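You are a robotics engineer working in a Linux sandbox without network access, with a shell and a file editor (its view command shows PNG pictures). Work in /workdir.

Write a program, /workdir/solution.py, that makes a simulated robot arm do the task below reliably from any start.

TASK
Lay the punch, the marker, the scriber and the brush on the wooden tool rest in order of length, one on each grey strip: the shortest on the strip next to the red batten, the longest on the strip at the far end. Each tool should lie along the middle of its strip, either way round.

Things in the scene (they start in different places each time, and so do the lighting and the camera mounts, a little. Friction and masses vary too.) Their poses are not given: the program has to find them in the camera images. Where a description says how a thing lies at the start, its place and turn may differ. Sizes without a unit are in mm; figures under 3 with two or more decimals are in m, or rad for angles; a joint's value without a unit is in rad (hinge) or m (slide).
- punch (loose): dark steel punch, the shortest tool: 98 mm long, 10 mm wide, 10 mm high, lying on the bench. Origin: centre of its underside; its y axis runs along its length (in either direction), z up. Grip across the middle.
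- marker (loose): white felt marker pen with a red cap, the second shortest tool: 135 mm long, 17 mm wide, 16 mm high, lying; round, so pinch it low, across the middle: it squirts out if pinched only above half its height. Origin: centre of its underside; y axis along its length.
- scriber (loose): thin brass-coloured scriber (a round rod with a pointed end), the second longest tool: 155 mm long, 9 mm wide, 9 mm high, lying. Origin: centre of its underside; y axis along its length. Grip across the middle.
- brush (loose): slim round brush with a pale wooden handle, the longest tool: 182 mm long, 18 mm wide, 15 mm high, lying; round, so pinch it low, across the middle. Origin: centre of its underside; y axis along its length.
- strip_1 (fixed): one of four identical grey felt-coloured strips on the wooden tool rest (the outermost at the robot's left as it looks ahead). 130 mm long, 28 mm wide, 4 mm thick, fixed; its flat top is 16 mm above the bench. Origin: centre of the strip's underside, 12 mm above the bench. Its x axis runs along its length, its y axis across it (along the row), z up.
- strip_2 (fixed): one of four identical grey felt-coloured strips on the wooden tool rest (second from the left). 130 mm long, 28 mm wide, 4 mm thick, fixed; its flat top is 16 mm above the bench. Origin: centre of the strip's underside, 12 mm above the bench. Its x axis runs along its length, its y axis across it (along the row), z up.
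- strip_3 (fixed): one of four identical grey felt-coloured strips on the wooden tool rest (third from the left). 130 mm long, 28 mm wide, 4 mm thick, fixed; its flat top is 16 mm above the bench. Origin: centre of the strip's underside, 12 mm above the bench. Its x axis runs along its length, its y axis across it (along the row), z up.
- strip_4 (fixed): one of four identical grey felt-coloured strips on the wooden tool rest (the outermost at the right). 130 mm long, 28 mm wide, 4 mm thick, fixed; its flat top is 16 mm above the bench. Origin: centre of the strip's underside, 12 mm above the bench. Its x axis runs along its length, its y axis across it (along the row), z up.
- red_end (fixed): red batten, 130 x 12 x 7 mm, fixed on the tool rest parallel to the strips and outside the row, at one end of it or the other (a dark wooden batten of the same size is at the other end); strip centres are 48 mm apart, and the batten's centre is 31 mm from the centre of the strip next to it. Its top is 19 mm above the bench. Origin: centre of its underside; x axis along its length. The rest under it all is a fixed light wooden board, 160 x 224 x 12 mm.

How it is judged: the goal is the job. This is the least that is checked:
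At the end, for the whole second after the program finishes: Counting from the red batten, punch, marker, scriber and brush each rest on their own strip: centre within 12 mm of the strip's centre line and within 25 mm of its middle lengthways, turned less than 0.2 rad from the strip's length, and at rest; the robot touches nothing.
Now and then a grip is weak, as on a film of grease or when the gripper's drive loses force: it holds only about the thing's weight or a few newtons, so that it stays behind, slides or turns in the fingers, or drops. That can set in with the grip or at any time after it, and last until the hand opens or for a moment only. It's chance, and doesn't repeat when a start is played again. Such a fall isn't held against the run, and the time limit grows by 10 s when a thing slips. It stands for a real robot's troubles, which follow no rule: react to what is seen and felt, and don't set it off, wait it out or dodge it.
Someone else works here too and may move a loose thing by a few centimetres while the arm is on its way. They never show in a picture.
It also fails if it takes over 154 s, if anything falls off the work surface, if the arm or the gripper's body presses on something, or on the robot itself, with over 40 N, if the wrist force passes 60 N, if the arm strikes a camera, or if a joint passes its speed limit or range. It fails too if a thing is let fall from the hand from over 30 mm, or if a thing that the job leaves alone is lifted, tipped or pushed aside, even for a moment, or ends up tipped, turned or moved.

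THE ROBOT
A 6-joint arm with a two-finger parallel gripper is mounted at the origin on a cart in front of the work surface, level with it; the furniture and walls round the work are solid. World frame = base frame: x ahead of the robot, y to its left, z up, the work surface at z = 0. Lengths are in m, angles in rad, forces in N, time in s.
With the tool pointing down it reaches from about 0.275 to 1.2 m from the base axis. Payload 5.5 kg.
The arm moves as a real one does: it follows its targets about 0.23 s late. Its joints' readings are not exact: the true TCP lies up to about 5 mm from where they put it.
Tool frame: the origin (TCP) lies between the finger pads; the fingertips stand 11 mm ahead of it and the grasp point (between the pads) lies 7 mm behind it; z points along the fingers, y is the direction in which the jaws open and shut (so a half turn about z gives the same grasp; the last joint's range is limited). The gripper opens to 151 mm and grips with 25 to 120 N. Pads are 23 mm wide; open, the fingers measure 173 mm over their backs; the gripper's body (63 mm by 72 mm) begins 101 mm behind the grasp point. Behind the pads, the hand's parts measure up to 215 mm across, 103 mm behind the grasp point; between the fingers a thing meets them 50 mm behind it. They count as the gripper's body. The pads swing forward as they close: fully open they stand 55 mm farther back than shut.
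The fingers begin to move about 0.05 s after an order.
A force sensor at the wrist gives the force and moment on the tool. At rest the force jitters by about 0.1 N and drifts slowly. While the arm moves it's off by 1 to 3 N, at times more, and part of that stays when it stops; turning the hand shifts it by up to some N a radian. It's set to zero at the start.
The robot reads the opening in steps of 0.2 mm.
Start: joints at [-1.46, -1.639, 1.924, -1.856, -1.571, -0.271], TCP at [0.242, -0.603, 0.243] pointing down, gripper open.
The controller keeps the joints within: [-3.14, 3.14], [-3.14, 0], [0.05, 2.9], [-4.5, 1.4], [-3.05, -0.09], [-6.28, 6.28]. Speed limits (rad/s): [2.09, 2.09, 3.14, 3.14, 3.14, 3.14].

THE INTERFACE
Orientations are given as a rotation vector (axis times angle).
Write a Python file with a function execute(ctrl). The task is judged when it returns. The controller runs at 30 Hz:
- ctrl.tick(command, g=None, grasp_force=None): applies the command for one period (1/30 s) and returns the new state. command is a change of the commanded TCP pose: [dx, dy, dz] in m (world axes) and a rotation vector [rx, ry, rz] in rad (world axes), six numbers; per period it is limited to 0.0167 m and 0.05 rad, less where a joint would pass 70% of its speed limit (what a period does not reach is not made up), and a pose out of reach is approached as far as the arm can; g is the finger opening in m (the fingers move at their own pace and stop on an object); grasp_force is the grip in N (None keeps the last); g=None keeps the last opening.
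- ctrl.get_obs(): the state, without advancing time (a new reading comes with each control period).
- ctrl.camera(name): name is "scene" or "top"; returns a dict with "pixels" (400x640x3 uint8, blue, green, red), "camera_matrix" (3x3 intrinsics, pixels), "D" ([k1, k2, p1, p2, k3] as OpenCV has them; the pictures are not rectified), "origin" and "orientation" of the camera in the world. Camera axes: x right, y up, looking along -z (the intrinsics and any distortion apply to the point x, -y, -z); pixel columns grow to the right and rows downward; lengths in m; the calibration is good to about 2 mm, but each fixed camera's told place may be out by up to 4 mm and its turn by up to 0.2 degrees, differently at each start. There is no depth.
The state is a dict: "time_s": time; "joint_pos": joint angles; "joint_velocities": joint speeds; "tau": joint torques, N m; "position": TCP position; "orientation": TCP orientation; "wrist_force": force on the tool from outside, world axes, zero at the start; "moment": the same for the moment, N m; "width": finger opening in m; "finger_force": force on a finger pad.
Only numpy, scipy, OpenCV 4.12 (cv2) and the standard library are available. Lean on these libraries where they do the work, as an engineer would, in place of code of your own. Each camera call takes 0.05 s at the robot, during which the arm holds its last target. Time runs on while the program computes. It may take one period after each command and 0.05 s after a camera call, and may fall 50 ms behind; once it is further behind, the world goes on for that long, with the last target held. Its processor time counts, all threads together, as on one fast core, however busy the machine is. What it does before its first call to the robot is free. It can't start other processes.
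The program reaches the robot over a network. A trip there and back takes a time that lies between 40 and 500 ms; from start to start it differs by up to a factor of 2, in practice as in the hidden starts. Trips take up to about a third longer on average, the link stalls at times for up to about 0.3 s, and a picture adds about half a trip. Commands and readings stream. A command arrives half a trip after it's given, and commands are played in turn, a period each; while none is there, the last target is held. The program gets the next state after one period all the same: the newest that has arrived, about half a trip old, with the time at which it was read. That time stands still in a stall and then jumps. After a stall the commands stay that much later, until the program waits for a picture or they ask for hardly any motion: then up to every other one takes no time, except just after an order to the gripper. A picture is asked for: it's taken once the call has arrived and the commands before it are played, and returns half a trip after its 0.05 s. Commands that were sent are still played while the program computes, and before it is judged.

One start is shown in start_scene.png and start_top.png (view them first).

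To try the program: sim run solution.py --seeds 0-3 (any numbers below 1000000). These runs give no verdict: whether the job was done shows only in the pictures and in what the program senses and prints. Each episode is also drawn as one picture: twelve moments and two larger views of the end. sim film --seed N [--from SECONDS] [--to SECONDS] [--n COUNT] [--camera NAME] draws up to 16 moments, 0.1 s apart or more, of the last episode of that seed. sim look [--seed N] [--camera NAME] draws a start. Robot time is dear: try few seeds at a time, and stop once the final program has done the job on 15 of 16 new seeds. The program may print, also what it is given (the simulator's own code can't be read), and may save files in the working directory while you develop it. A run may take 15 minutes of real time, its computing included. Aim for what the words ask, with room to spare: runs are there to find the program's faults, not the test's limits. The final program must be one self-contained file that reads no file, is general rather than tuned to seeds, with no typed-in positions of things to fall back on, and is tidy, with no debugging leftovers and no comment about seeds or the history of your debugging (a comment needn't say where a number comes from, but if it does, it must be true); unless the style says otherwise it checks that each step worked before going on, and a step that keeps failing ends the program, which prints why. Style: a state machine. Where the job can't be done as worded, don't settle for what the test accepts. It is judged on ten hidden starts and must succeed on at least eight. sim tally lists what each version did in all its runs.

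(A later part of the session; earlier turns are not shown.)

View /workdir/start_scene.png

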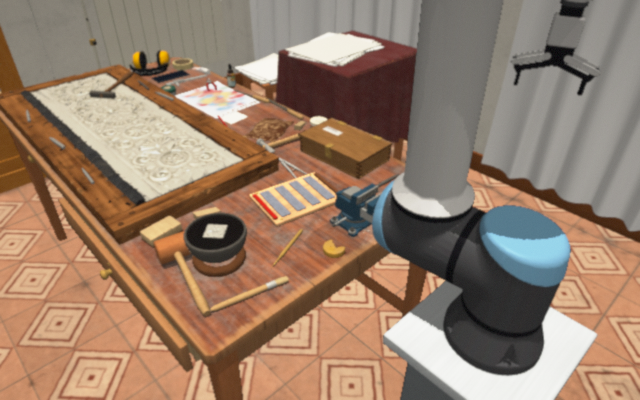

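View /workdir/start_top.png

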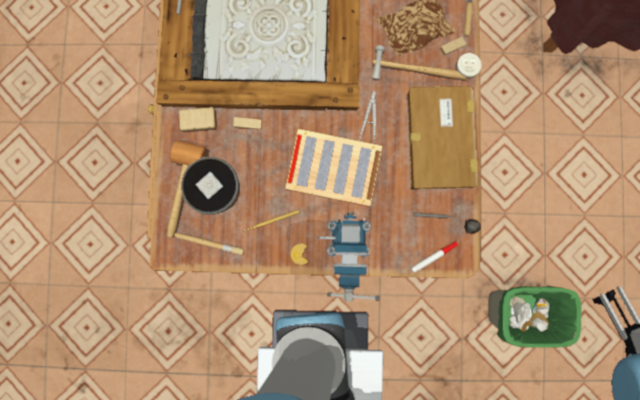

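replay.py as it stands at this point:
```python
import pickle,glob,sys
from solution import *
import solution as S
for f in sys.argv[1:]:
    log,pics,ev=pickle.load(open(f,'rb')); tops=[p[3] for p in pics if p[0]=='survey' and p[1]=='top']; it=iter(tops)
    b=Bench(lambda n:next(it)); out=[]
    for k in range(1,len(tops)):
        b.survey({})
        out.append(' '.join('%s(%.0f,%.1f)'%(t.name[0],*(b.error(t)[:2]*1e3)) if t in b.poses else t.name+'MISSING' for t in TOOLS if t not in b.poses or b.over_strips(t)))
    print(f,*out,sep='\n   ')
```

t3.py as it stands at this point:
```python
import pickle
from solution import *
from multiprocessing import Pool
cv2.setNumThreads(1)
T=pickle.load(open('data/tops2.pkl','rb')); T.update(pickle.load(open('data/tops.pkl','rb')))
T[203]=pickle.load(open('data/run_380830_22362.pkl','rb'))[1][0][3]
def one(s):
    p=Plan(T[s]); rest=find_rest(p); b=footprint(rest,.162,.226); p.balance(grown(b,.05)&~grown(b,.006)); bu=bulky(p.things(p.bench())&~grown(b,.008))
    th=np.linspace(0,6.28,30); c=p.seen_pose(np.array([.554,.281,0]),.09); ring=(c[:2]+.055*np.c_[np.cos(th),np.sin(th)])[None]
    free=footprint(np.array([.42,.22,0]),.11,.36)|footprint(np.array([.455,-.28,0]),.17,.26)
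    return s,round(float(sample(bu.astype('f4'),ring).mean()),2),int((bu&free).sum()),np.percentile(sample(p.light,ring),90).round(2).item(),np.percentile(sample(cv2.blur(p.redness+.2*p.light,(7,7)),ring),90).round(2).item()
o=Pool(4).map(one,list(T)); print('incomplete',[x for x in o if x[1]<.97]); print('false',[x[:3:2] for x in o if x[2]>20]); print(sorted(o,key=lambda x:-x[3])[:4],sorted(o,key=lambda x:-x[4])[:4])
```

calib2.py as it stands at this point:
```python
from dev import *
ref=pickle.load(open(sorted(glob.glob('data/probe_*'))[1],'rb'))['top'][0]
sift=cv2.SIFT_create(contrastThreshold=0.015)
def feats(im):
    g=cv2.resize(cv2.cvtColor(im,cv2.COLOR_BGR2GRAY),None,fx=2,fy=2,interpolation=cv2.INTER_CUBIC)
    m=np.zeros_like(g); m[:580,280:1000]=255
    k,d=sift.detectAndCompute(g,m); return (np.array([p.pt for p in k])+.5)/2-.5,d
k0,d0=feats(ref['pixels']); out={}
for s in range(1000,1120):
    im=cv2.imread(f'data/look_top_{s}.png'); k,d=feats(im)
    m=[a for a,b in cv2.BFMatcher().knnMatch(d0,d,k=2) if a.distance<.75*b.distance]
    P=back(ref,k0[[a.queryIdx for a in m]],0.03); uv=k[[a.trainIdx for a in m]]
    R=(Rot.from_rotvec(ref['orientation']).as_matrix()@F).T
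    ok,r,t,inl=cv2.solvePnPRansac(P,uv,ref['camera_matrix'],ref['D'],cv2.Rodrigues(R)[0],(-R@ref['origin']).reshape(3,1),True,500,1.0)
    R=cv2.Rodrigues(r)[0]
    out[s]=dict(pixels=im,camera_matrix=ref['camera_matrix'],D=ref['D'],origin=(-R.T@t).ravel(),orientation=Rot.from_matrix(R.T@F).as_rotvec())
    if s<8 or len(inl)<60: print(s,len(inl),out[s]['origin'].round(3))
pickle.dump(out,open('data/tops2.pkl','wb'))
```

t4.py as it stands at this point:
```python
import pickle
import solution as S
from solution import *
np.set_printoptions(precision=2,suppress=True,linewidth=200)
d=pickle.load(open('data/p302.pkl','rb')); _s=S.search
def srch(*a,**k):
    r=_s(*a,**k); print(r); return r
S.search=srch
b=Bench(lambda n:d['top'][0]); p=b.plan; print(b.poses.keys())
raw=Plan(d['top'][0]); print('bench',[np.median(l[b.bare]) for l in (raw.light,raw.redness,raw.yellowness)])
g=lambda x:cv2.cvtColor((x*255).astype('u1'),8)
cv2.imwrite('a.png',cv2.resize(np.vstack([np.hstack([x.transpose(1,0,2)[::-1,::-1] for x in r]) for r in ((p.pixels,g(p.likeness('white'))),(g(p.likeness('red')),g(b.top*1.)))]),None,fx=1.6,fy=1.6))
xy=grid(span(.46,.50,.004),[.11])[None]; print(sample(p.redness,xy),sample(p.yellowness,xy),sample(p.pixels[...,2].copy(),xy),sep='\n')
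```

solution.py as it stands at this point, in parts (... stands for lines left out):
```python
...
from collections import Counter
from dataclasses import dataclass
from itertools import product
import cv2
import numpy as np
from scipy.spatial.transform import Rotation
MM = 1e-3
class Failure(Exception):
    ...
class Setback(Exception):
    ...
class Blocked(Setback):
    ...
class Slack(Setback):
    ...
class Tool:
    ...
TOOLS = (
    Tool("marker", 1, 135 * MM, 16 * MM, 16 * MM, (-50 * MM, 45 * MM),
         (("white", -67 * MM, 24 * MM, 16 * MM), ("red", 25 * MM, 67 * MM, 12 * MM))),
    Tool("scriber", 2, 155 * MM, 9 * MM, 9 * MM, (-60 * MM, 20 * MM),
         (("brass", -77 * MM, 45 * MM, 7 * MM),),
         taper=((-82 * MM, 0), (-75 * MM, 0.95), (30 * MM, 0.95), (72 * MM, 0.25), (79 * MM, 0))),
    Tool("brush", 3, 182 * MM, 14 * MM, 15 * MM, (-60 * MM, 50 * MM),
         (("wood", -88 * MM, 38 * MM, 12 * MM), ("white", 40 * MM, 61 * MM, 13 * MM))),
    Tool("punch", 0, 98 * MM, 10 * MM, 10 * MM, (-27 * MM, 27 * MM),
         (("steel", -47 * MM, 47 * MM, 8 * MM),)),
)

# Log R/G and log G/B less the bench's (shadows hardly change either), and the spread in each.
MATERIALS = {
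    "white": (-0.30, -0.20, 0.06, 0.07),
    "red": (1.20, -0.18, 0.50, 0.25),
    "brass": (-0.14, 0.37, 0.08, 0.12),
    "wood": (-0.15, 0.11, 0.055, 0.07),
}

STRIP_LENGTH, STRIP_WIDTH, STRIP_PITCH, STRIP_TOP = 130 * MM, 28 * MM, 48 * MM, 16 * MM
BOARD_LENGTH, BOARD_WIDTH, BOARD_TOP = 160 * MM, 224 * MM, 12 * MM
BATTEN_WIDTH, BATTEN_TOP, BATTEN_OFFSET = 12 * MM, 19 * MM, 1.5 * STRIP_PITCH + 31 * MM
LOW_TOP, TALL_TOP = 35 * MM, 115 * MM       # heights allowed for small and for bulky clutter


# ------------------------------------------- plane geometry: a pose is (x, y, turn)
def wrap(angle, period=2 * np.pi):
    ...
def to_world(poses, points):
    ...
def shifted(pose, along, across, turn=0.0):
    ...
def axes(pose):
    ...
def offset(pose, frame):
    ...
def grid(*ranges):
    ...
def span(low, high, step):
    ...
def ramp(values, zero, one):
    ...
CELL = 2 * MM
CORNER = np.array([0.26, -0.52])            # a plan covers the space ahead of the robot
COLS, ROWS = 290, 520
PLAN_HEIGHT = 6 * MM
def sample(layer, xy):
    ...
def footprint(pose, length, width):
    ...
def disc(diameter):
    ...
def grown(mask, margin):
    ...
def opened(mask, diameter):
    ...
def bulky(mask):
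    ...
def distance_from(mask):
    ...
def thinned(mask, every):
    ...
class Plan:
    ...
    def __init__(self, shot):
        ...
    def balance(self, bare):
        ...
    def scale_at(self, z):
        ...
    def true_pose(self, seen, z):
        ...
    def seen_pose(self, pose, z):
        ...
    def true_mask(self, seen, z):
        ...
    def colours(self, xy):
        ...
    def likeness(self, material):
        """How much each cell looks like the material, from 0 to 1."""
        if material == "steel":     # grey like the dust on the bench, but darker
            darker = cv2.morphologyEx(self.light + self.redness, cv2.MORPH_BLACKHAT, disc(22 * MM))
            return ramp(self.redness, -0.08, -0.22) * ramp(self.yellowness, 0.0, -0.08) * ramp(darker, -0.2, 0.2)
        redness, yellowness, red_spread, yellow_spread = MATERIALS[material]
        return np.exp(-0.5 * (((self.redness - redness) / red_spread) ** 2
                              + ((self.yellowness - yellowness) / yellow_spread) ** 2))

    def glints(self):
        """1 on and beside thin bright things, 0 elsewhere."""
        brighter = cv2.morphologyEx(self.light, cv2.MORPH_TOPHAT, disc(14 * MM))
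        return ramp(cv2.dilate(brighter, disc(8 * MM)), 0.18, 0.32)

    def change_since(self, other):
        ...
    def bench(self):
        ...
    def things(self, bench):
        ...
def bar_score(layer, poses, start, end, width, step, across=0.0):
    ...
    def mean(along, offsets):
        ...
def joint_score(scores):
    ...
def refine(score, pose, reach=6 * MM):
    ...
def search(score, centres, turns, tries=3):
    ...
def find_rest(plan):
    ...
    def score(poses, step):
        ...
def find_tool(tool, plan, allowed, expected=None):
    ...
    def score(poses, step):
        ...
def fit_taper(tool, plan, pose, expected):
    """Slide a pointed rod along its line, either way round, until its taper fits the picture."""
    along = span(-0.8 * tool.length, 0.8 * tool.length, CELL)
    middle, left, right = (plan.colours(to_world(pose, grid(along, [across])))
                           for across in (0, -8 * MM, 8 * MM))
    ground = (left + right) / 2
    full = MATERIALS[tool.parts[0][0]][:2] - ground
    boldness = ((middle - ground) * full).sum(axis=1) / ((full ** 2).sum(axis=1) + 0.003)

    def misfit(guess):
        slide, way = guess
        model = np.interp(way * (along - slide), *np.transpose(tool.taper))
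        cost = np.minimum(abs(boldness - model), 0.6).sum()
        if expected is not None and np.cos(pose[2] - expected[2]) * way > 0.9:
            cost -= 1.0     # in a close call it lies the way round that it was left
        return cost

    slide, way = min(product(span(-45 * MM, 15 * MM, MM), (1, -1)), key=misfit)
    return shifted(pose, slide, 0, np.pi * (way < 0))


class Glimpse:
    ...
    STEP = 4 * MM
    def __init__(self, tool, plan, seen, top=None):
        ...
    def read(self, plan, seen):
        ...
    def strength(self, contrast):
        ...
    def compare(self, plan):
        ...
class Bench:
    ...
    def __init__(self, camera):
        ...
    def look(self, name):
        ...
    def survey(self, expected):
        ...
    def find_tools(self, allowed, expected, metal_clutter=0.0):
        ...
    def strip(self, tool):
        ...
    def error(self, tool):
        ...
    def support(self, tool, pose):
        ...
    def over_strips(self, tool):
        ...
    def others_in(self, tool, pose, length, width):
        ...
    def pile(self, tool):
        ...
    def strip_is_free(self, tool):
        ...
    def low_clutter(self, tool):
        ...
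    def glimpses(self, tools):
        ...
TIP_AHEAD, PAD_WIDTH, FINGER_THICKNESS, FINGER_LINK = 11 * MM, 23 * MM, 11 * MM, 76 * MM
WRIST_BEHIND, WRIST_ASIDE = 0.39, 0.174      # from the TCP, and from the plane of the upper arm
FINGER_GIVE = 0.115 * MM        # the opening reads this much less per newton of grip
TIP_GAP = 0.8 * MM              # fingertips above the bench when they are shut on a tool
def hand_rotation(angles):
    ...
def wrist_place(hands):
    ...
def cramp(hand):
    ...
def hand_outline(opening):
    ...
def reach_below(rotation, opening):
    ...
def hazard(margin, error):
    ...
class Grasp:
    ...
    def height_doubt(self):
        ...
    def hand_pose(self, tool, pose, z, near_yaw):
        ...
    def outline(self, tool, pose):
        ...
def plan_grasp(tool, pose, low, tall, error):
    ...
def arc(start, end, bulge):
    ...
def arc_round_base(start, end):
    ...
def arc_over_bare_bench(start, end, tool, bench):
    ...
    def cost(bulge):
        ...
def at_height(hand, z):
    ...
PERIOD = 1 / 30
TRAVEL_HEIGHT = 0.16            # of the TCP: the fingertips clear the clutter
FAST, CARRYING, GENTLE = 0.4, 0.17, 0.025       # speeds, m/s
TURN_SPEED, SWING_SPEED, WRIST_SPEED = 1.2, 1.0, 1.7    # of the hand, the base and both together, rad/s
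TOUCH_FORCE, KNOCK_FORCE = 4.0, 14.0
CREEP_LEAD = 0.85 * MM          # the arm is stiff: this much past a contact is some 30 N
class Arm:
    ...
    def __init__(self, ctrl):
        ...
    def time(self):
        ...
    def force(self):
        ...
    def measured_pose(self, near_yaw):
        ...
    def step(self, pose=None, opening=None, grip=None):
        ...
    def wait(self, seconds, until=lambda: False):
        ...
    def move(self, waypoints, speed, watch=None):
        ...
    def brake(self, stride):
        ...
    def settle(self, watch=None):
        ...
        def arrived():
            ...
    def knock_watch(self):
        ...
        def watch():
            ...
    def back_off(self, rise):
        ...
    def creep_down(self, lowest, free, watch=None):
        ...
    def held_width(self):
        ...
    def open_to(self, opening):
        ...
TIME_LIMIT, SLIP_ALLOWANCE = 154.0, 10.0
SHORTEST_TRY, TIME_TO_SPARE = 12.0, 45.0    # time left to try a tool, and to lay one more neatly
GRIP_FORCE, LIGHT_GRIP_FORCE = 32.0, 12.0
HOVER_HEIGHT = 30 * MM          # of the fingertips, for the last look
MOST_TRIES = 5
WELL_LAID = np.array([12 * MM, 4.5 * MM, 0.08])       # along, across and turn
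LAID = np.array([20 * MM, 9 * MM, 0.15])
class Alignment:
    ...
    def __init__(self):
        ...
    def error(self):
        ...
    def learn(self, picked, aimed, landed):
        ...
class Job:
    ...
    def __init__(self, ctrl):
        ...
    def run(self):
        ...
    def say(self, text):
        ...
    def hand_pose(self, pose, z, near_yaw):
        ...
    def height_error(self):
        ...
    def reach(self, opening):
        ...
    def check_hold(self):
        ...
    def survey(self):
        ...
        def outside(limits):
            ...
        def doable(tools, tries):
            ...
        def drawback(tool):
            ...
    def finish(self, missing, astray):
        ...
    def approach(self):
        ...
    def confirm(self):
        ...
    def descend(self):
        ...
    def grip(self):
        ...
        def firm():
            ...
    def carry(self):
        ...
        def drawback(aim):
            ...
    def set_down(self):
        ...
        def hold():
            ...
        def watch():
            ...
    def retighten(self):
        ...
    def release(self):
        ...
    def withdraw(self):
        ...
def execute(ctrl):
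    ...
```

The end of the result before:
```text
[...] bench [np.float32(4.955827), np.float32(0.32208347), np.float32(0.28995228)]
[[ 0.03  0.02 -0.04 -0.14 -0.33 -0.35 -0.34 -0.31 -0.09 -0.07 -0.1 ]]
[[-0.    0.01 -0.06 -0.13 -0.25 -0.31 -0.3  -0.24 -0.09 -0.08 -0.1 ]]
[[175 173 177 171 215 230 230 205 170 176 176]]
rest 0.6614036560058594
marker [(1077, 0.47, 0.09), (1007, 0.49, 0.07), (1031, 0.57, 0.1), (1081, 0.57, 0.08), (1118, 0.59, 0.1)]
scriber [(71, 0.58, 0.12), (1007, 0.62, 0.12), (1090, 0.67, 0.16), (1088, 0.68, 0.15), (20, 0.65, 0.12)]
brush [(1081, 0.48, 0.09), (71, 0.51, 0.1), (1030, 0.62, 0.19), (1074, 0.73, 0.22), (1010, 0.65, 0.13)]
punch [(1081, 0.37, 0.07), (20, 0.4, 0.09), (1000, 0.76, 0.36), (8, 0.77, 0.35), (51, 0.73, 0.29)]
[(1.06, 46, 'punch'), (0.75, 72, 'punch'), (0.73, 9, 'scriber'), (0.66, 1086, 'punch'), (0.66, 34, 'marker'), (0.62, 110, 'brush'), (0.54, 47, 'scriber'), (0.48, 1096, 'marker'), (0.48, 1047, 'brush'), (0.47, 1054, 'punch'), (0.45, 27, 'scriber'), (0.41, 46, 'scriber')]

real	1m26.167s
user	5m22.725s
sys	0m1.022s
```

```bash
cd /workdir && cat > t5.py <<'E'
import pickle
from solution import *
from multiprocessing import Pool
import matplotlib
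E
python3 -c "import matplotlib" ; time sim look --seed 2000 --camera top; ls -t pics | head -3; nproc
```

```text
picture: /workdir/pics/look_287.png
look_287.png
film_22_302.png
film_21_303.png
4
Traceback (most recent call last):
  File "<string>", line 1, in <module>
    import matplotlib
ModuleNotFoundError: No module named 'matplotlib'

real	0m5.074s
user	0m0.069s
sys	0m0.013s
```

```bash
cd /workdir && for s in $(seq 2000 2239); do p=$(sim look --seed $s --camera top | sed 's/picture: //'); mv $p data/look_top_$s.png; done; ls data | wc -l
sed -e 's/range(1000,1120)/range(2000,2240)/; s/tops2.pkl/tops3.pkl/' calib2.py > calib3.py; python3 calib3.py
```

```text
540
```

```bash
cd /workdir && cat > t5.py <<'E'
import pickle
from solution import *
import solution as S
from multiprocessing import Pool
cv2.setNumThreads(1)
T={}
for f in ('tops','tops2','tops3'): T.update(pickle.load(open(f'data/{f}.pkl','rb')))
T[302]=pickle.load(open('data/p302.pkl','rb'))['top'][0]
def one(s):
    try: b=Bench(lambda n:T[s])
    except Failure as e: return s,str(e)
    raw=Plan(T[s]); o={'bench':[np.median(l[b.bare]) for l in (raw.light,raw.redness,raw.yellowness)]}
    for t in TOOLS:
        if t in b.seen:
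            for m,a,e,w in t.parts:
                xy=to_world(b.seen[t],grid(span(a+.004,e-.004,.004),[-w/5,0,w/5]))
                o[t.name+'.'+m]=[np.median(sample(l,xy)) for l in (b.plan.light,b.plan.redness,b.plan.yellowness)]
        else: print(s,t.name,'missing')
    return s,o
o=dict(Pool(4).map(one,list(T))); pickle.dump(o,open('data/cols.pkl','wb'))
np.set_printoptions(precision=2,suppress=True,linewidth=200)
print([(s,v) for s,v in o.items() if isinstance(v,str)])
o={s:v for s,v in o.items() if not isinstance(v,str)}
for k in o[0]:
    a=np.array([v[k] for v in o.values() if k in v]); print(k); print(np.percentile(a,[0,1,10,50,90,99,100],axis=0).T)
print(o[302])
for s in sorted(o,key=lambda s:-o[s]['bench'][0])[:12]: print(s,{k:np.round(v,2) for k,v in o[s].items()})
E
python3 t5.py
```

```text
302 marker missing
2029 marker missing
2087 marker missing
[]
bench
[[4.58 4.69 4.75 4.84 4.92 4.97 4.98]
 [0.25 0.26 0.28 0.3  0.33 0.35 0.36]
 [0.17 0.19 0.2  0.23 0.26 0.28 0.31]]
marker.white
[[ 0.25  0.31  0.55  0.62  0.68  0.75  0.81]
 [-0.36 -0.35 -0.33 -0.31 -0.29 -0.27 -0.26]
 [-0.27 -0.25 -0.23 -0.21 -0.19 -0.18 -0.16]]
marker.red
[[-1.34 -1.24 -1.1  -0.99 -0.66 -0.49 -0.3 ]
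 [ 0.45  0.76  0.88  1.24  1.32  1.36  1.37]
 [-0.26 -0.23 -0.22 -0.19 -0.08 -0.04 -0.04]]
scriber.brass
[[-0.18 -0.07  0.27  0.31  0.35  0.4   0.55]
 [-0.18 -0.16 -0.15 -0.14 -0.12 -0.1  -0.08]
 [ 0.27  0.3   0.32  0.35  0.37  0.38  0.39]]
brush.wood
[[-0.2   0.04  0.33  0.37  0.4   0.47  0.65]
 [-0.18 -0.16 -0.16 -0.15 -0.13 -0.11 -0.09]
 [ 0.09  0.09  0.1   0.12  0.13  0.14  0.15]]
brush.white
[[-0.07  0.21  0.44  0.48  0.53  0.57  0.66]
 [-0.34 -0.33 -0.32 -0.3  -0.28 -0.26 -0.24]
 [-0.22 -0.22 -0.21 -0.19 -0.18 -0.17 -0.16]]
punch.steel
[[-0.57 -0.38 -0.08 -0.04 -0.    0.03  0.25]
 [-0.29 -0.29 -0.28 -0.25 -0.21 -0.19 -0.15]
 [-0.17 -0.16 -0.16 -0.14 -0.12 -0.11 -0.08]]
{'bench': [np.float32(4.955827), np.float32(0.32208347), np.float32(0.28995228)], 'scriber.brass': [np.float32(0.31314802), np.float32(-0.1759786), np.float32(0.35061756)], 'brush.wood': [np.float32(0.358025), np.float32(-0.1787614), np.float32(0.10073213)], 'brush.white': [np.float32(0.45925918), np.float32(-0.31259972), np.float32(-0.21909508)], 'punch.steel': [np.float32(-0.02129553), np.float32(-0.26059753), np.float32(-0.1609467)]}
4 {'bench': array([4.98, 0.29, 0.23], dtype=float32), 'marker.white': array([ 0.53, -0.31, -0.23], dtype=float32), 'marker.red': array([-1.08,  1.3 , -0.19], dtype=float32), 'scriber.brass': array([ 0.29, -0.15,  0.34], dtype=float32), 'brush.wood': array([ 0.34, -0.15,  0.1 ], dtype=float32), 'brush.white': array([ 0.46, -0.29, -0.2 ], dtype=float32), 'punch.steel': array([-0.04, -0.25, -0.15], dtype=float32)}
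15 {'bench': array([4.98, 0.28, 0.22], dtype=float32), 'marker.white': array([ 0.51, -0.29, -0.22], dtype=float32), 'marker.red': array([-0.65,  0.87, -0.06], dtype=float32), 'scriber.brass': array([ 0.28, -0.14,  0.32], dtype=float32), 'brush.wood': array([ 0.33, -0.13,  0.1 ], dtype=float32), 'brush.white': array([ 0.45, -0.27, -0.19], dtype=float32), 'punch.steel': array([-0.01, -0.21, -0.12], dtype=float32)}
2076 {'bench': array([4.98, 0.29, 0.21], dtype=float32), 'marker.white': array([ 0.51, -0.29, -0.21], dtype=float32), 'marker.red': array([-0.74,  0.95, -0.12], dtype=float32), 'scriber.brass': array([-0.07, -0.1 ,  0.3 ], dtype=float32), 'brush.wood': array([ 0.32, -0.14,  0.09], dtype=float32), 'brush.white': array([ 0.43, -0.28, -0.19], dtype=float32), 'punch.steel': array([-0.02, -0.22, -0.14], dtype=float32)}
2088 {'bench': array([4.98, 0.26, 0.25], dtype=float32), 'marker.white': array([ 0.52, -0.27, -0.22], dtype=float32), 'marker.red': array([-0.82,  1.03, -0.08], dtype=float32), 'scriber.brass': array([ 0.24, -0.09,  0.33], dtype=float32), 'brush.wood': array([ 0.27, -0.09,  0.09], dtype=float32), 'brush.white': array([ 0.39, -0.24, -0.19], dtype=float32), 'punch.steel': array([-0.1 , -0.17, -0.13], dtype=float32)}
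2181 {'bench': array([4.98, 0.3 , 0.26], dtype=float32), 'marker.white': array([ 0.5 , -0.32, -0.26], dtype=float32), 'marker.red': array([-0.73,  0.9 , -0.08], dtype=float32), 'scriber.brass': array([ 0.27, -0.14,  0.31], dtype=float32), 'brush.wood': array([ 0.32, -0.15,  0.1 ], dtype=float32), 'brush.white': array([ 0.43, -0.29, -0.2 ], dtype=float32), 'punch.steel': array([-0.02, -0.21, -0.14], dtype=float32)}
82 {'bench': array([4.97, 0.28, 0.22], dtype=float32), 'marker.white': array([ 0.54, -0.3 , -0.22], dtype=float32), 'marker.red': array([-1.1 ,  1.26, -0.22], dtype=float32), 'scriber.brass': array([ 0.3 , -0.15,  0.33], dtype=float32), 'brush.wood': array([ 0.35, -0.15,  0.09], dtype=float32), 'brush.white': array([ 0.44, -0.3 , -0.2 ], dtype=float32), 'punch.steel': array([-0.03, -0.26, -0.15], dtype=float32)}
2045 {'bench': array([4.97, 0.29, 0.25], dtype=float32), 'marker.white': array([ 0.52, -0.3 , -0.24], dtype=float32), 'marker.red': array([-0.7 ,  0.91, -0.07], dtype=float32), 'scriber.brass': array([ 0.27, -0.12,  0.34], dtype=float32), 'brush.wood': array([ 0.32, -0.13,  0.11], dtype=float32), 'brush.white': array([ 0.43, -0.27, -0.19], dtype=float32), 'punch.steel': array([-0.05, -0.2 , -0.13], dtype=float32)}
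1013 {'bench': array([4.96, 0.28, 0.2 ], dtype=float32), 'marker.white': array([ 0.27, -0.27, -0.18], dtype=float32), 'marker.red': array([-0.77,  0.84, -0.07], dtype=float32), 'scriber.brass': array([ 0.25, -0.13,  0.35], dtype=float32), 'brush.wood': array([ 0.31, -0.13,  0.11], dtype=float32), 'brush.white': array([ 0.42, -0.28, -0.18], dtype=float32), 'punch.steel': array([-0.07, -0.2 , -0.12], dtype=float32)}
2101 {'bench': array([4.96, 0.29, 0.22], dtype=float32), 'marker.white': array([ 0.54, -0.31, -0.23], dtype=float32), 'marker.red': array([-1.08,  1.29, -0.2 ], dtype=float32), 'scriber.brass': array([ 0.32, -0.16,  0.35], dtype=float32), 'brush.wood': array([ 0.35, -0.15,  0.11], dtype=float32), 'brush.white': array([ 0.46, -0.29, -0.19], dtype=float32), 'punch.steel': array([-0.01, -0.26, -0.14], dtype=float32)}
2161 {'bench': array([4.96, 0.28, 0.21], dtype=float32), 'marker.white': array([ 0.54, -0.29, -0.21], dtype=float32), 'marker.red': array([-1.05,  1.3 , -0.21], dtype=float32), 'scriber.brass': array([ 0.3 , -0.14,  0.34], dtype=float32), 'brush.wood': array([ 0.35, -0.14,  0.11], dtype=float32), 'brush.white': array([ 0.46, -0.29, -0.18], dtype=float32), 'punch.steel': array([-0.05, -0.24, -0.14], dtype=float32)}
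2198 {'bench': array([4.96, 0.3 , 0.26], dtype=float32), 'marker.white': array([ 0.53, -0.31, -0.25], dtype=float32), 'marker.red': array([-0.67,  0.89, -0.09], dtype=float32), 'scriber.brass': array([ 0.26, -0.13,  0.31], dtype=float32), 'brush.wood': array([ 0.32, -0.14,  0.1 ], dtype=float32), 'brush.white': array([ 0.42, -0.28, -0.2 ], dtype=float32), 'punch.steel': array([-0.02, -0.21, -0.14], dtype=float32)}
8 {'bench': array([4.96, 0.32, 0.27], dtype=float32), 'marker.white': array([ 0.55, -0.34, -0.27], dtype=float32), 'marker.red': array([-1.07,  1.27, -0.17], dtype=float32), 'scriber.brass': array([ 0.3 , -0.16,  0.35], dtype=float32), 'brush.wood': array([ 0.34, -0.15,  0.11], dtype=float32), 'brush.white': array([ 0.45, -0.3 , -0.21], dtype=float32), 'punch.steel': array([-0.03, -0.25, -0.15], dtype=float32)}
```

```bash
cd /workdir && cat > t6.py <<'E'
import pickle,sys
from solution import *
import solution as S
T={}
for f in ('tops','tops2','tops3'): T.update(pickle.load(open(f'data/{f}.pkl','rb')))
T[302]=pickle.load(open('data/p302.pkl','rb'))['top'][0]
_s=S.search
def srch(*a,**k):
    r=_s(*a,**k); print(np.round(r[0],2) if r[0] is not None else None,round(r[1],2)); return r
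S.search=srch
g=lambda x:cv2.cvtColor((np.clip(x,0,1)*255).astype('u1'),8)
rows=[]
for s in map(int,sys.argv[3:]):
    print(s); b=Bench(lambda n:T[s]); p=b.plan
    rows.append(np.hstack([x.transpose(1,0,2)[::-1,::-1][50:280,20:-20] for x in (p.pixels,g(p.likeness(sys.argv[1])),g(p.likeness(sys.argv[2])))]))
cv2.imwrite('a.png',cv2.resize(np.vstack(rows),None,fx=1.3,fy=1.3))
E
python3 t6.py white red 302 2029 2087
```

View /workdir/a.png

```text
302
[0.63 0.02 0.02] 0.95
[0.48 0.06 4.61] 0.12
[ 0.49 -0.16  3.46] 0.78
[0.45 0.27 1.26] 0.88
[ 0.42 -0.32  4.01] 0.86
2029
[ 0.63 -0.03  0.11] 0.91
[ 0.38 -0.22  2.49] 0.15
[0.44 0.09 3.61] 0.76
[0.4  0.34 1.58] 0.9
[ 0.5  -0.26  2.09] 0.88
2087
[0.61 0.07 3.04] 0.98
[ 0.47 -0.37  2.06] 0.17
[ 0.39 -0.31  4.71] 0.8
[0.44 0.14 5.01] 0.93
[ 0.41  0.25 -0.01] 0.86
```

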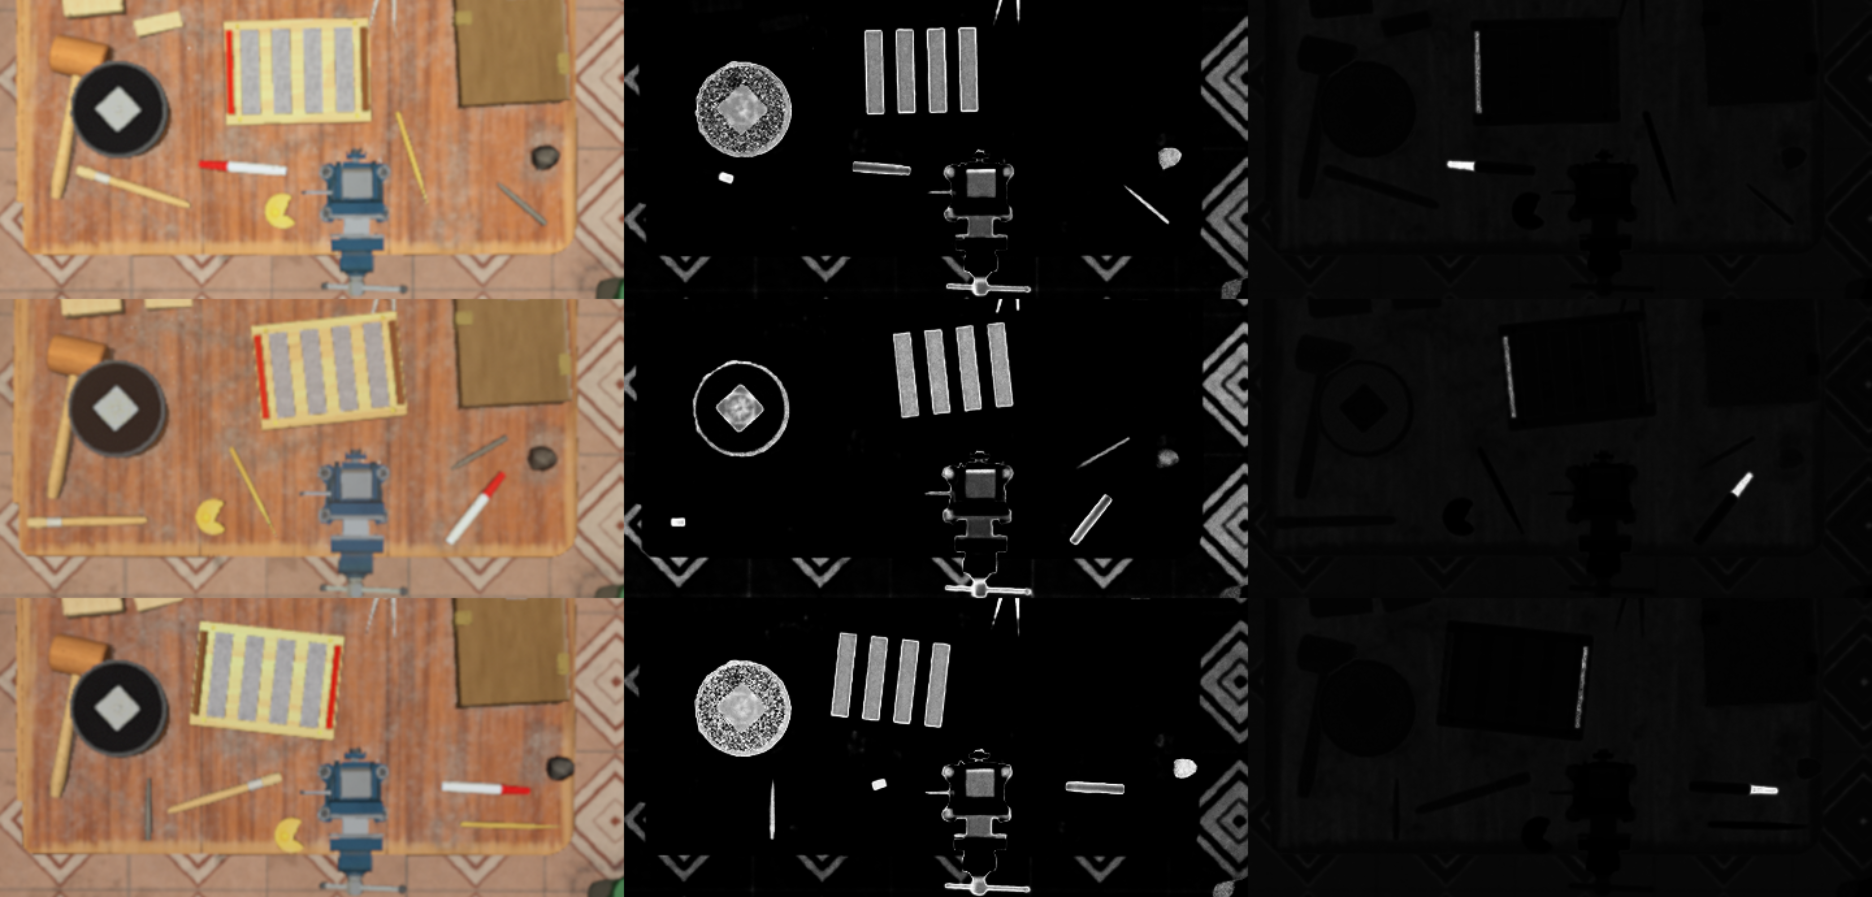

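```bash
cd /workdir && python3 replay.py data/run_* > /tmp/before.txt; python3 - <<'E'
s=open('solution.py').read()
old='''        return np.exp(-0.5 * (((self.redness - redness) / red_spread) ** 2
                              + ((self.yellowness - yellowness) / yellow_spread) ** 2))
'''
new='''        redder, yellower = self.redness - redness, self.yellowness - yellowness
        if material == "white":     # where it is overexposed it loses the warmth of the light
            redder -= np.clip(redder, -0.08, 0)
            yellower -= np.clip(yellower, -0.14, 0)
        return np.exp(-0.5 * ((redder / red_spread) ** 2 + (yellower / yellow_spread) ** 2))
'''
assert old in s; open('solution.py','w').write(s.replace(old,new))
E
python3 replay.py data/run_* > /tmp/after.txt; paste /tmp/before.txt /tmp/after.txt | column -t -s$'\t'
sed -i "s#^T=pickle.*#T={}\nfor f in ('tops','tops2','tops3'): T.update(pickle.load(open(f'data/{f}.pkl','rb')))\nT[302]=pickle.load(open('data/p302.pkl','rb'))['top'][0]#" vt2.py t3.py; python3 vt2.py; python3 t3.py
```

View /workdir/a.png

```text
rest 0.633101224899292
marker [(2040, 0.39, 0.12), (1007, 0.5, 0.12), (1077, 0.47, 0.07), (2205, 0.55, 0.1), (1118, 0.59, 0.13)]
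scriber [(2076, 0.57, 0.13), (2129, 0.58, 0.13), (71, 0.58, 0.12), (2113, 0.6, 0.12), (2088, 0.61, 0.13)]
brush [(1081, 0.48, 0.09), (2088, 0.48, 0.09), (71, 0.51, 0.1), (2041, 0.62, 0.2), (1030, 0.62, 0.19)]
punch [(2185, 0.71, 0.43), (2169, 0.34, 0.05), (2010, 0.6, 0.3), (1081, 0.37, 0.07), (20, 0.4, 0.09)]
[(1.06, 46, 'punch'), (0.83, 2058, 'marker'), (0.75, 72, 'punch'), (0.74, 2105, 'scriber'), (0.74, 2031, 'brush'), (0.73, 9, 'scriber'), (0.72, 2209, 'punch'), (0.66, 1086, 'punch'), (0.66, 34, 'marker'), (0.61, 110, 'brush'), (0.54, 47, 'scriber'), (0.53, 2050, 'punch')]
incomplete [(2088, 0.4, 0, -0.4099999964237213, -0.07999999821186066)]
false []
[(1081, 1.0, 0, -0.3100000023841858, -0.10000000149011612), (2177, 1.0, 0, -0.3499999940395355, -0.3700000047683716), (1077, 1.0, 0, -0.3799999952316284, -0.11999999731779099), (2088, 0.4, 0, -0.4099999964237213, -0.07999999821186066)] [(2088, 0.4, 0, -0.4099999964237213, -0.07999999821186066), (1081, 1.0, 0, -0.3100000023841858, -0.10000000149011612), (2074, 1.0, 0, -0.41999998688697815, -0.10000000149011612), (1077, 1.0, 0, -0.3799999952316284, -0.11999999731779099)]
bash: column: command not found
```

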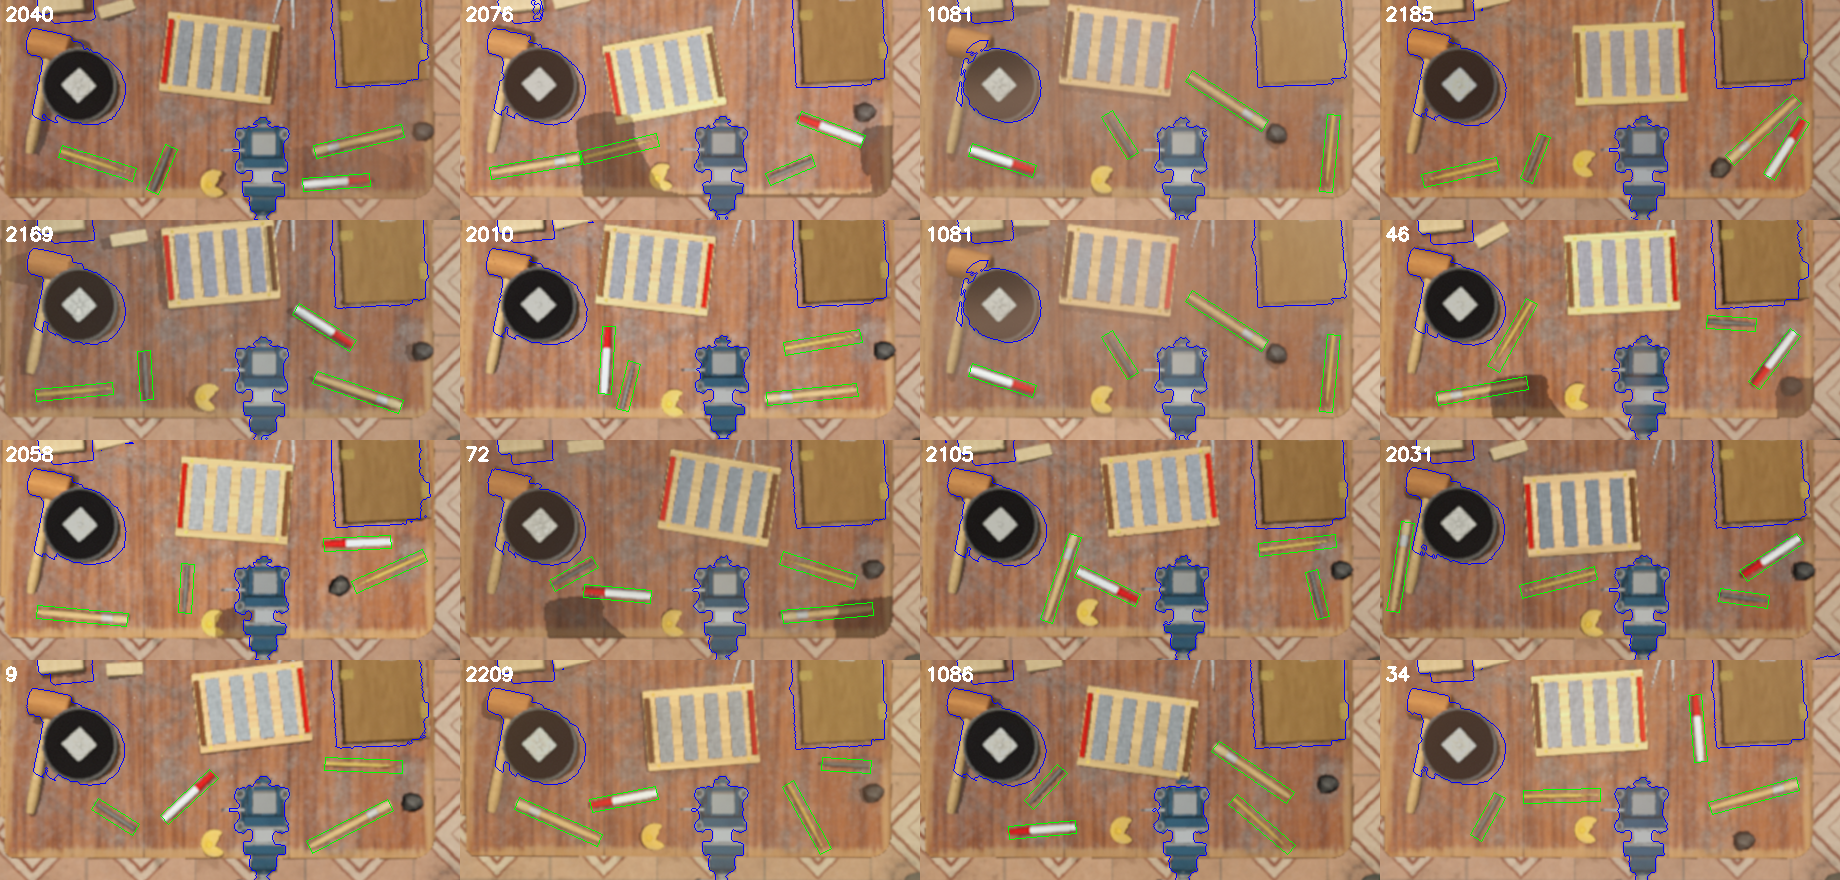

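```bash
cd /workdir && python3 - <<'E'
s=open('solution.py').read()
a=s.index('# Log R/G and log G/B less'); b=s.index('STRIP_LENGTH, STRIP_WIDTH')
s=s[:a]+'''# Colours are (log R/G, log G/B) less the bench's, which shadows hardly change. Each material has
# a lowest and a highest colour, and a spread beyond them. White turns bluer when overexposed.
MATERIALS = {
    "white": ((-0.38, -0.34), (-0.30, -0.20), (0.06, 0.07)),
    "red": ((0.80, -0.22), (1.35, -0.08), (0.30, 0.22)),
    "brass": ((-0.15, 0.35), (-0.13, 0.39), (0.075, 0.11)),
    "wood": ((-0.16, 0.10), (-0.13, 0.12), (0.05, 0.065)),
}

'''+s[b:]
a=s.index('        redness, yellowness, red_spread'); b=s.index('    def glints')
s=s[:a]+'''        misfits = [(layer - np.clip(layer, low, high)) / spread
                   for layer, low, high, spread in zip((self.redness, self.yellowness), *MATERIALS[material])]
        return np.exp(-0.5 * (misfits[0] ** 2 + misfits[1] ** 2))

'''+s[b:]
old="full = MATERIALS[tool.parts[0][0]][:2] - ground"
assert old in s
s=s.replace(old,"full = np.mean(MATERIALS[tool.parts[0][0]][:2], axis=0) - ground")
open('solution.py','w').write(s)
E
python3 replay.py data/run_* > /tmp/after.txt; paste /tmp/before.txt /tmp/after.txt | expand -t 70; python3 vt2.py
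for th in 0.085 0.075 0.065; do mkdir -p /tmp/v; sed "s/< -0.095/< -$th/" solution.py > /tmp/v/solution.py; cp t3.py /tmp/v/; echo $th; python3 /tmp/v/t3.py | head -2; done
```

```text
data/run_377291_22368.pkl                                             data/run_377291_22368.pkl
   s(-3,3.3)                                                             s(-3,3.3)
   m(0,-0.7) s(-3,3.3)                                                   m(0,-0.3) s(-3,3.3)
   m(0,-0.7) s(-3,3.2) p(-5,-0.0)                                        m(0,0.0) s(-3,3.3) p(-5,-0.0)
   m(0,-0.7) s(-3,3.3) p(-5,-0.0)                                        m(0,-0.4) s(-3,3.3) p(-5,-0.0)
   m(0,-0.4) s(-3,3.3) b(1,0.6) p(-1,0.3)                                m(0,0.7) s(-3,3.3) b(0,1.0) p(-1,0.3)
data/run_380830_22362.pkl                                             data/run_380830_22362.pkl
   s(3,6.2)                                                              s(3,6.0)
   s(2,6.1) p(-1,-0.2)                                                   s(2,6.0) p(-1,-0.2)
   m(-0,0.7) s(0,6.1) p(-1,-0.2)                                         m(0,0.4) s(2,6.0) p(-1,-0.2)
   m(-0,0.7) s(2,6.0) b(-1,0.3) p(-1,-0.2)                               m(0,0.4) s(2,6.0) b(-1,0.1) p(-1,-0.2)
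   m(-0,0.7) s(1,-0.2) b(-1,0.3) p(-1,-0.2)                              m(0,0.4) s(1,0.1) b(-2,0.1) p(-1,-0.2)
data/run_394205_22073.pkl                                             data/run_394205_22073.pkl
   m(-6,-4.4)                                                            m(-6,-4.5)
   m(-6,-4.5) b(1,0.7)                                                   m(-6,-4.5) b(0,0.9)
   m(-6,-4.4) b(1,0.7) p(1,-0.6)                                         m(-6,-4.5) b(1,1.1) p(1,-0.6)
   m(-5,-4.5) s(4,-0.5) b(0,0.9) p(1,-0.9)                               m(-6,-4.5) s(4,-0.5) b(1,1.1) p(1,-0.9)
   m(-6,-4.4) s(-35,-0.8) b(1,0.7) p(1,-0.9)                             m(-6,-4.5) s(-35,-0.8) b(0,0.9) p(1,-0.9)
   m(-5,-4.9) s(3,-0.5) b(1,0.7) p(1,-0.9)                               m(-6,-4.5) s(3,-0.5) b(1,1.1) p(1,-0.9)
data/run_405602_22360.pkl                                             data/run_405602_22360.pkl
                                                                         
   s(-6,-2.7)                                                            s(-6,-2.5)
   s(-6,-2.5) p(-0,-0.6)                                                 s(-6,-2.7) p(-0,-0.6)
   s(-6,-2.5) b(0,0.8) p(-0,-0.6)                                        s(-6,-2.6) b(-0,0.9) p(-0,-0.6)
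   m(-1,1.1) s(-6,-2.5) b(0,0.8) p(-0,-0.6)                              m(-1,1.6) s(-6,-2.5) b(-0,0.8) p(-0,-0.6)
data/run_406195_21873.pkl                                             data/run_406195_21873.pkl
                                                                         
   s(6,1.3)                                                              s(6,1.6)
   m(-1,0.6) s(5,1.9)                                                    m(0,1.0) s(5,1.9)
   m(-1,0.7) s(5,1.7) b(-1,-0.0)                                         m(0,1.0) s(5,1.9) b(-1,0.4)
   m(-1,0.7) s(-33,0.1) b(-1,1.5)                                        m(0,1.0) s(-33,0.1) b(-1,1.1)
   m(-1,0.7) s(9,-0.8) b(-1,0.3)                                         m(0,1.0) s(4,-0.5) b(-1,0.4)
   m(-1,0.7) s(10,-0.7) b(-1,0.6)                                        m(0,1.0) s(7,-0.7) b(-1,0.4)
   m(-1,0.6) s(11,-0.8) b(-1,-0.0)                                       m(0,1.0) s(11,-0.6) b(-1,0.4)
data/run_408004_21573.pkl                                             data/run_408004_21573.pkl
   s(-6,-1.8)                                                            s(-6,-1.8)
   s(-6,-1.8) b(1,0.9)                                                   s(-6,-1.8) b(1,1.0)
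   s(-6,-1.8) b(1,0.9) p(1,-0.2)                                         s(-6,-1.8) b(1,1.0) p(1,-0.2)
   m(-0,1.3) s(-6,-1.6) b(1,0.9) p(1,-0.2)                               m(-0,1.5) s(-6,-1.8) b(1,1.0) p(1,-0.2)
data/run_408046_21222.pkl                                             data/run_408046_21222.pkl
   s(6,1.7)                                                              s(5,1.7)
   s(5,1.7)                                                              s(5,1.7)
   m(0,-1.1) s(6,1.7)                                                    m(0,-0.9) s(6,1.7)
   m(0,-1.1) s(6,1.7) b(-1,0.1)                                          m(2,-1.0) s(6,1.7) b(-1,0.0)
   m(0,-1.1) s(6,1.5) b(-0,0.1) p(-0,-1.1)                               m(0,-1.1) s(6,1.5) b(-1,0.0) p(-0,-1.1)
data/run_410296_21260.pkl                                             data/run_410296_21260.pkl
   s(-9,6.9)                                                             s(-9,6.9)
   m(-1,-0.4) s(-9,6.9)                                                  m(0,-0.0) s(-9,6.9)
   m(-1,-0.4) s(-9,7.1) b(2,0.5)                                         m(0,-0.0) s(-9,6.8) b(2,0.4)
   m(-1,-0.4) s(-9,7.1) b(1,0.4) p(-5,-0.5)                              m(0,-0.2) s(-9,7.1) b(1,0.4) p(-5,-0.5)
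   m(-1,-0.4) s(3,0.1) b(1,0.5) p(-5,-0.5)                               m(0,-0.0) s(3,0.1) b(1,0.4) p(-5,-0.5)
data/run_411557_22336.pkl                                             data/run_411557_22336.pkl
   m(0,-0.7)                                                             m(-0,-0.8)
   m(0,-0.8) s(-3,0.4)                                                   m(-0,-0.8) s(-3,0.4)
   m(-0,-0.5) s(-3,0.4) p(-1,-0.0)                                       m(-0,-0.8) s(-3,0.4) p(-1,-0.0)
   m(0,-0.8) s(-3,0.4) b(-0,-0.4) p(6,-0.4)                              m(-0,-0.8) s(-3,0.4) b(-0,-0.4) p(6,-0.4)
data/run_411557_22686.pkl                                             data/run_411557_22686.pkl
   m(0,-0.7)                                                             m(-0,-0.8)
   m(-0,2.9) s(-3,23.9)                                                  m(-0,3.1) s(-3,23.7)
   m(1,2.3) s(-3,23.9) p(13,0.6)                                         m(0,2.7) s(-3,23.9) p(13,0.6)
   m(0,2.7) s(-3,23.9) b(-2,-0.0) p(13,0.6)                              m(0,2.7) s(-3,23.8) b(-2,-0.4) p(13,0.6)
   m(1,2.3) s(-3,23.9) b(-2,-0.2) p(-3,-0.0)                             m(0,2.7) s(-3,23.9) b(-2,-0.4) p(-3,-0.0)
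   m(1,2.7) s(1,0.5) b(-2,-0.2) p(-3,-0.1)                               m(0,2.7) s(1,0.5) b(-2,-0.4) p(-3,-0.1)
data/run_411557_22863.pkl                                             data/run_411557_22863.pkl
   m(61,-21.6)                                                           m(61,-21.9)
   m(61,-21.6) p(-1,0.3)                                                 m(61,-21.9) p(-1,0.3)
   m(60,-21.3) b(1,22.8) p(4,0.5)                                        m(61,-21.9) b(-1,22.7) p(4,0.5)
   m(61,-21.6) b(0,0.4) p(-1,0.3)                                        m(61,-21.9) b(0,0.1) p(-1,0.3)
   m(-0,1.4) b(0,0.4) p(-1,0.3)                                          m(-1,1.0) b(0,0.1) p(-1,0.3)
   m(-0,0.9) s(-1,-0.2) b(0,0.1) p(-1,0.3)                               m(-1,1.0) s(-1,-0.2) b(0,0.0) p(-1,0.3)
rest 0.633101224899292
marker [(2040, 0.54, 0.12), (1007, 0.77, 0.12), (1077, 0.76, 0.08), (1081, 0.77, 0.07), (2088, 0.79, 0.08)]
scriber [(2076, 0.64, 0.13), (2129, 0.65, 0.13), (71, 0.65, 0.12), (2113, 0.66, 0.12), (2088, 0.67, 0.13)]
brush [(2041, 0.51, 0.24), (1081, 0.52, 0.11), (2088, 0.52, 0.11), (71, 0.55, 0.12), (10, 0.72, 0.28)]
punch [(2185, 0.71, 0.43), (2169, 0.34, 0.05), (2010, 0.6, 0.3), (1081, 0.37, 0.07), (20, 0.4, 0.09)]
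[(1.06, 46, 'punch'), (0.83, 2058, 'marker'), (0.75, 72, 'punch'), (0.74, 2105, 'scriber'), (0.74, 2031, 'brush'), (0.73, 9, 'scriber'), (0.72, 2209, 'punch'), (0.66, 1086, 'punch'), (0.66, 34, 'marker'), (0.61, 110, 'brush'), (0.54, 47, 'scriber'), (0.53, 2050, 'punch')]
0.085
incomplete [(2088, 0.5, 0, -0.4099999964237213, -0.07999999821186066)]
false []
0.075
incomplete []
false []
0.065
incomplete []
false []
```

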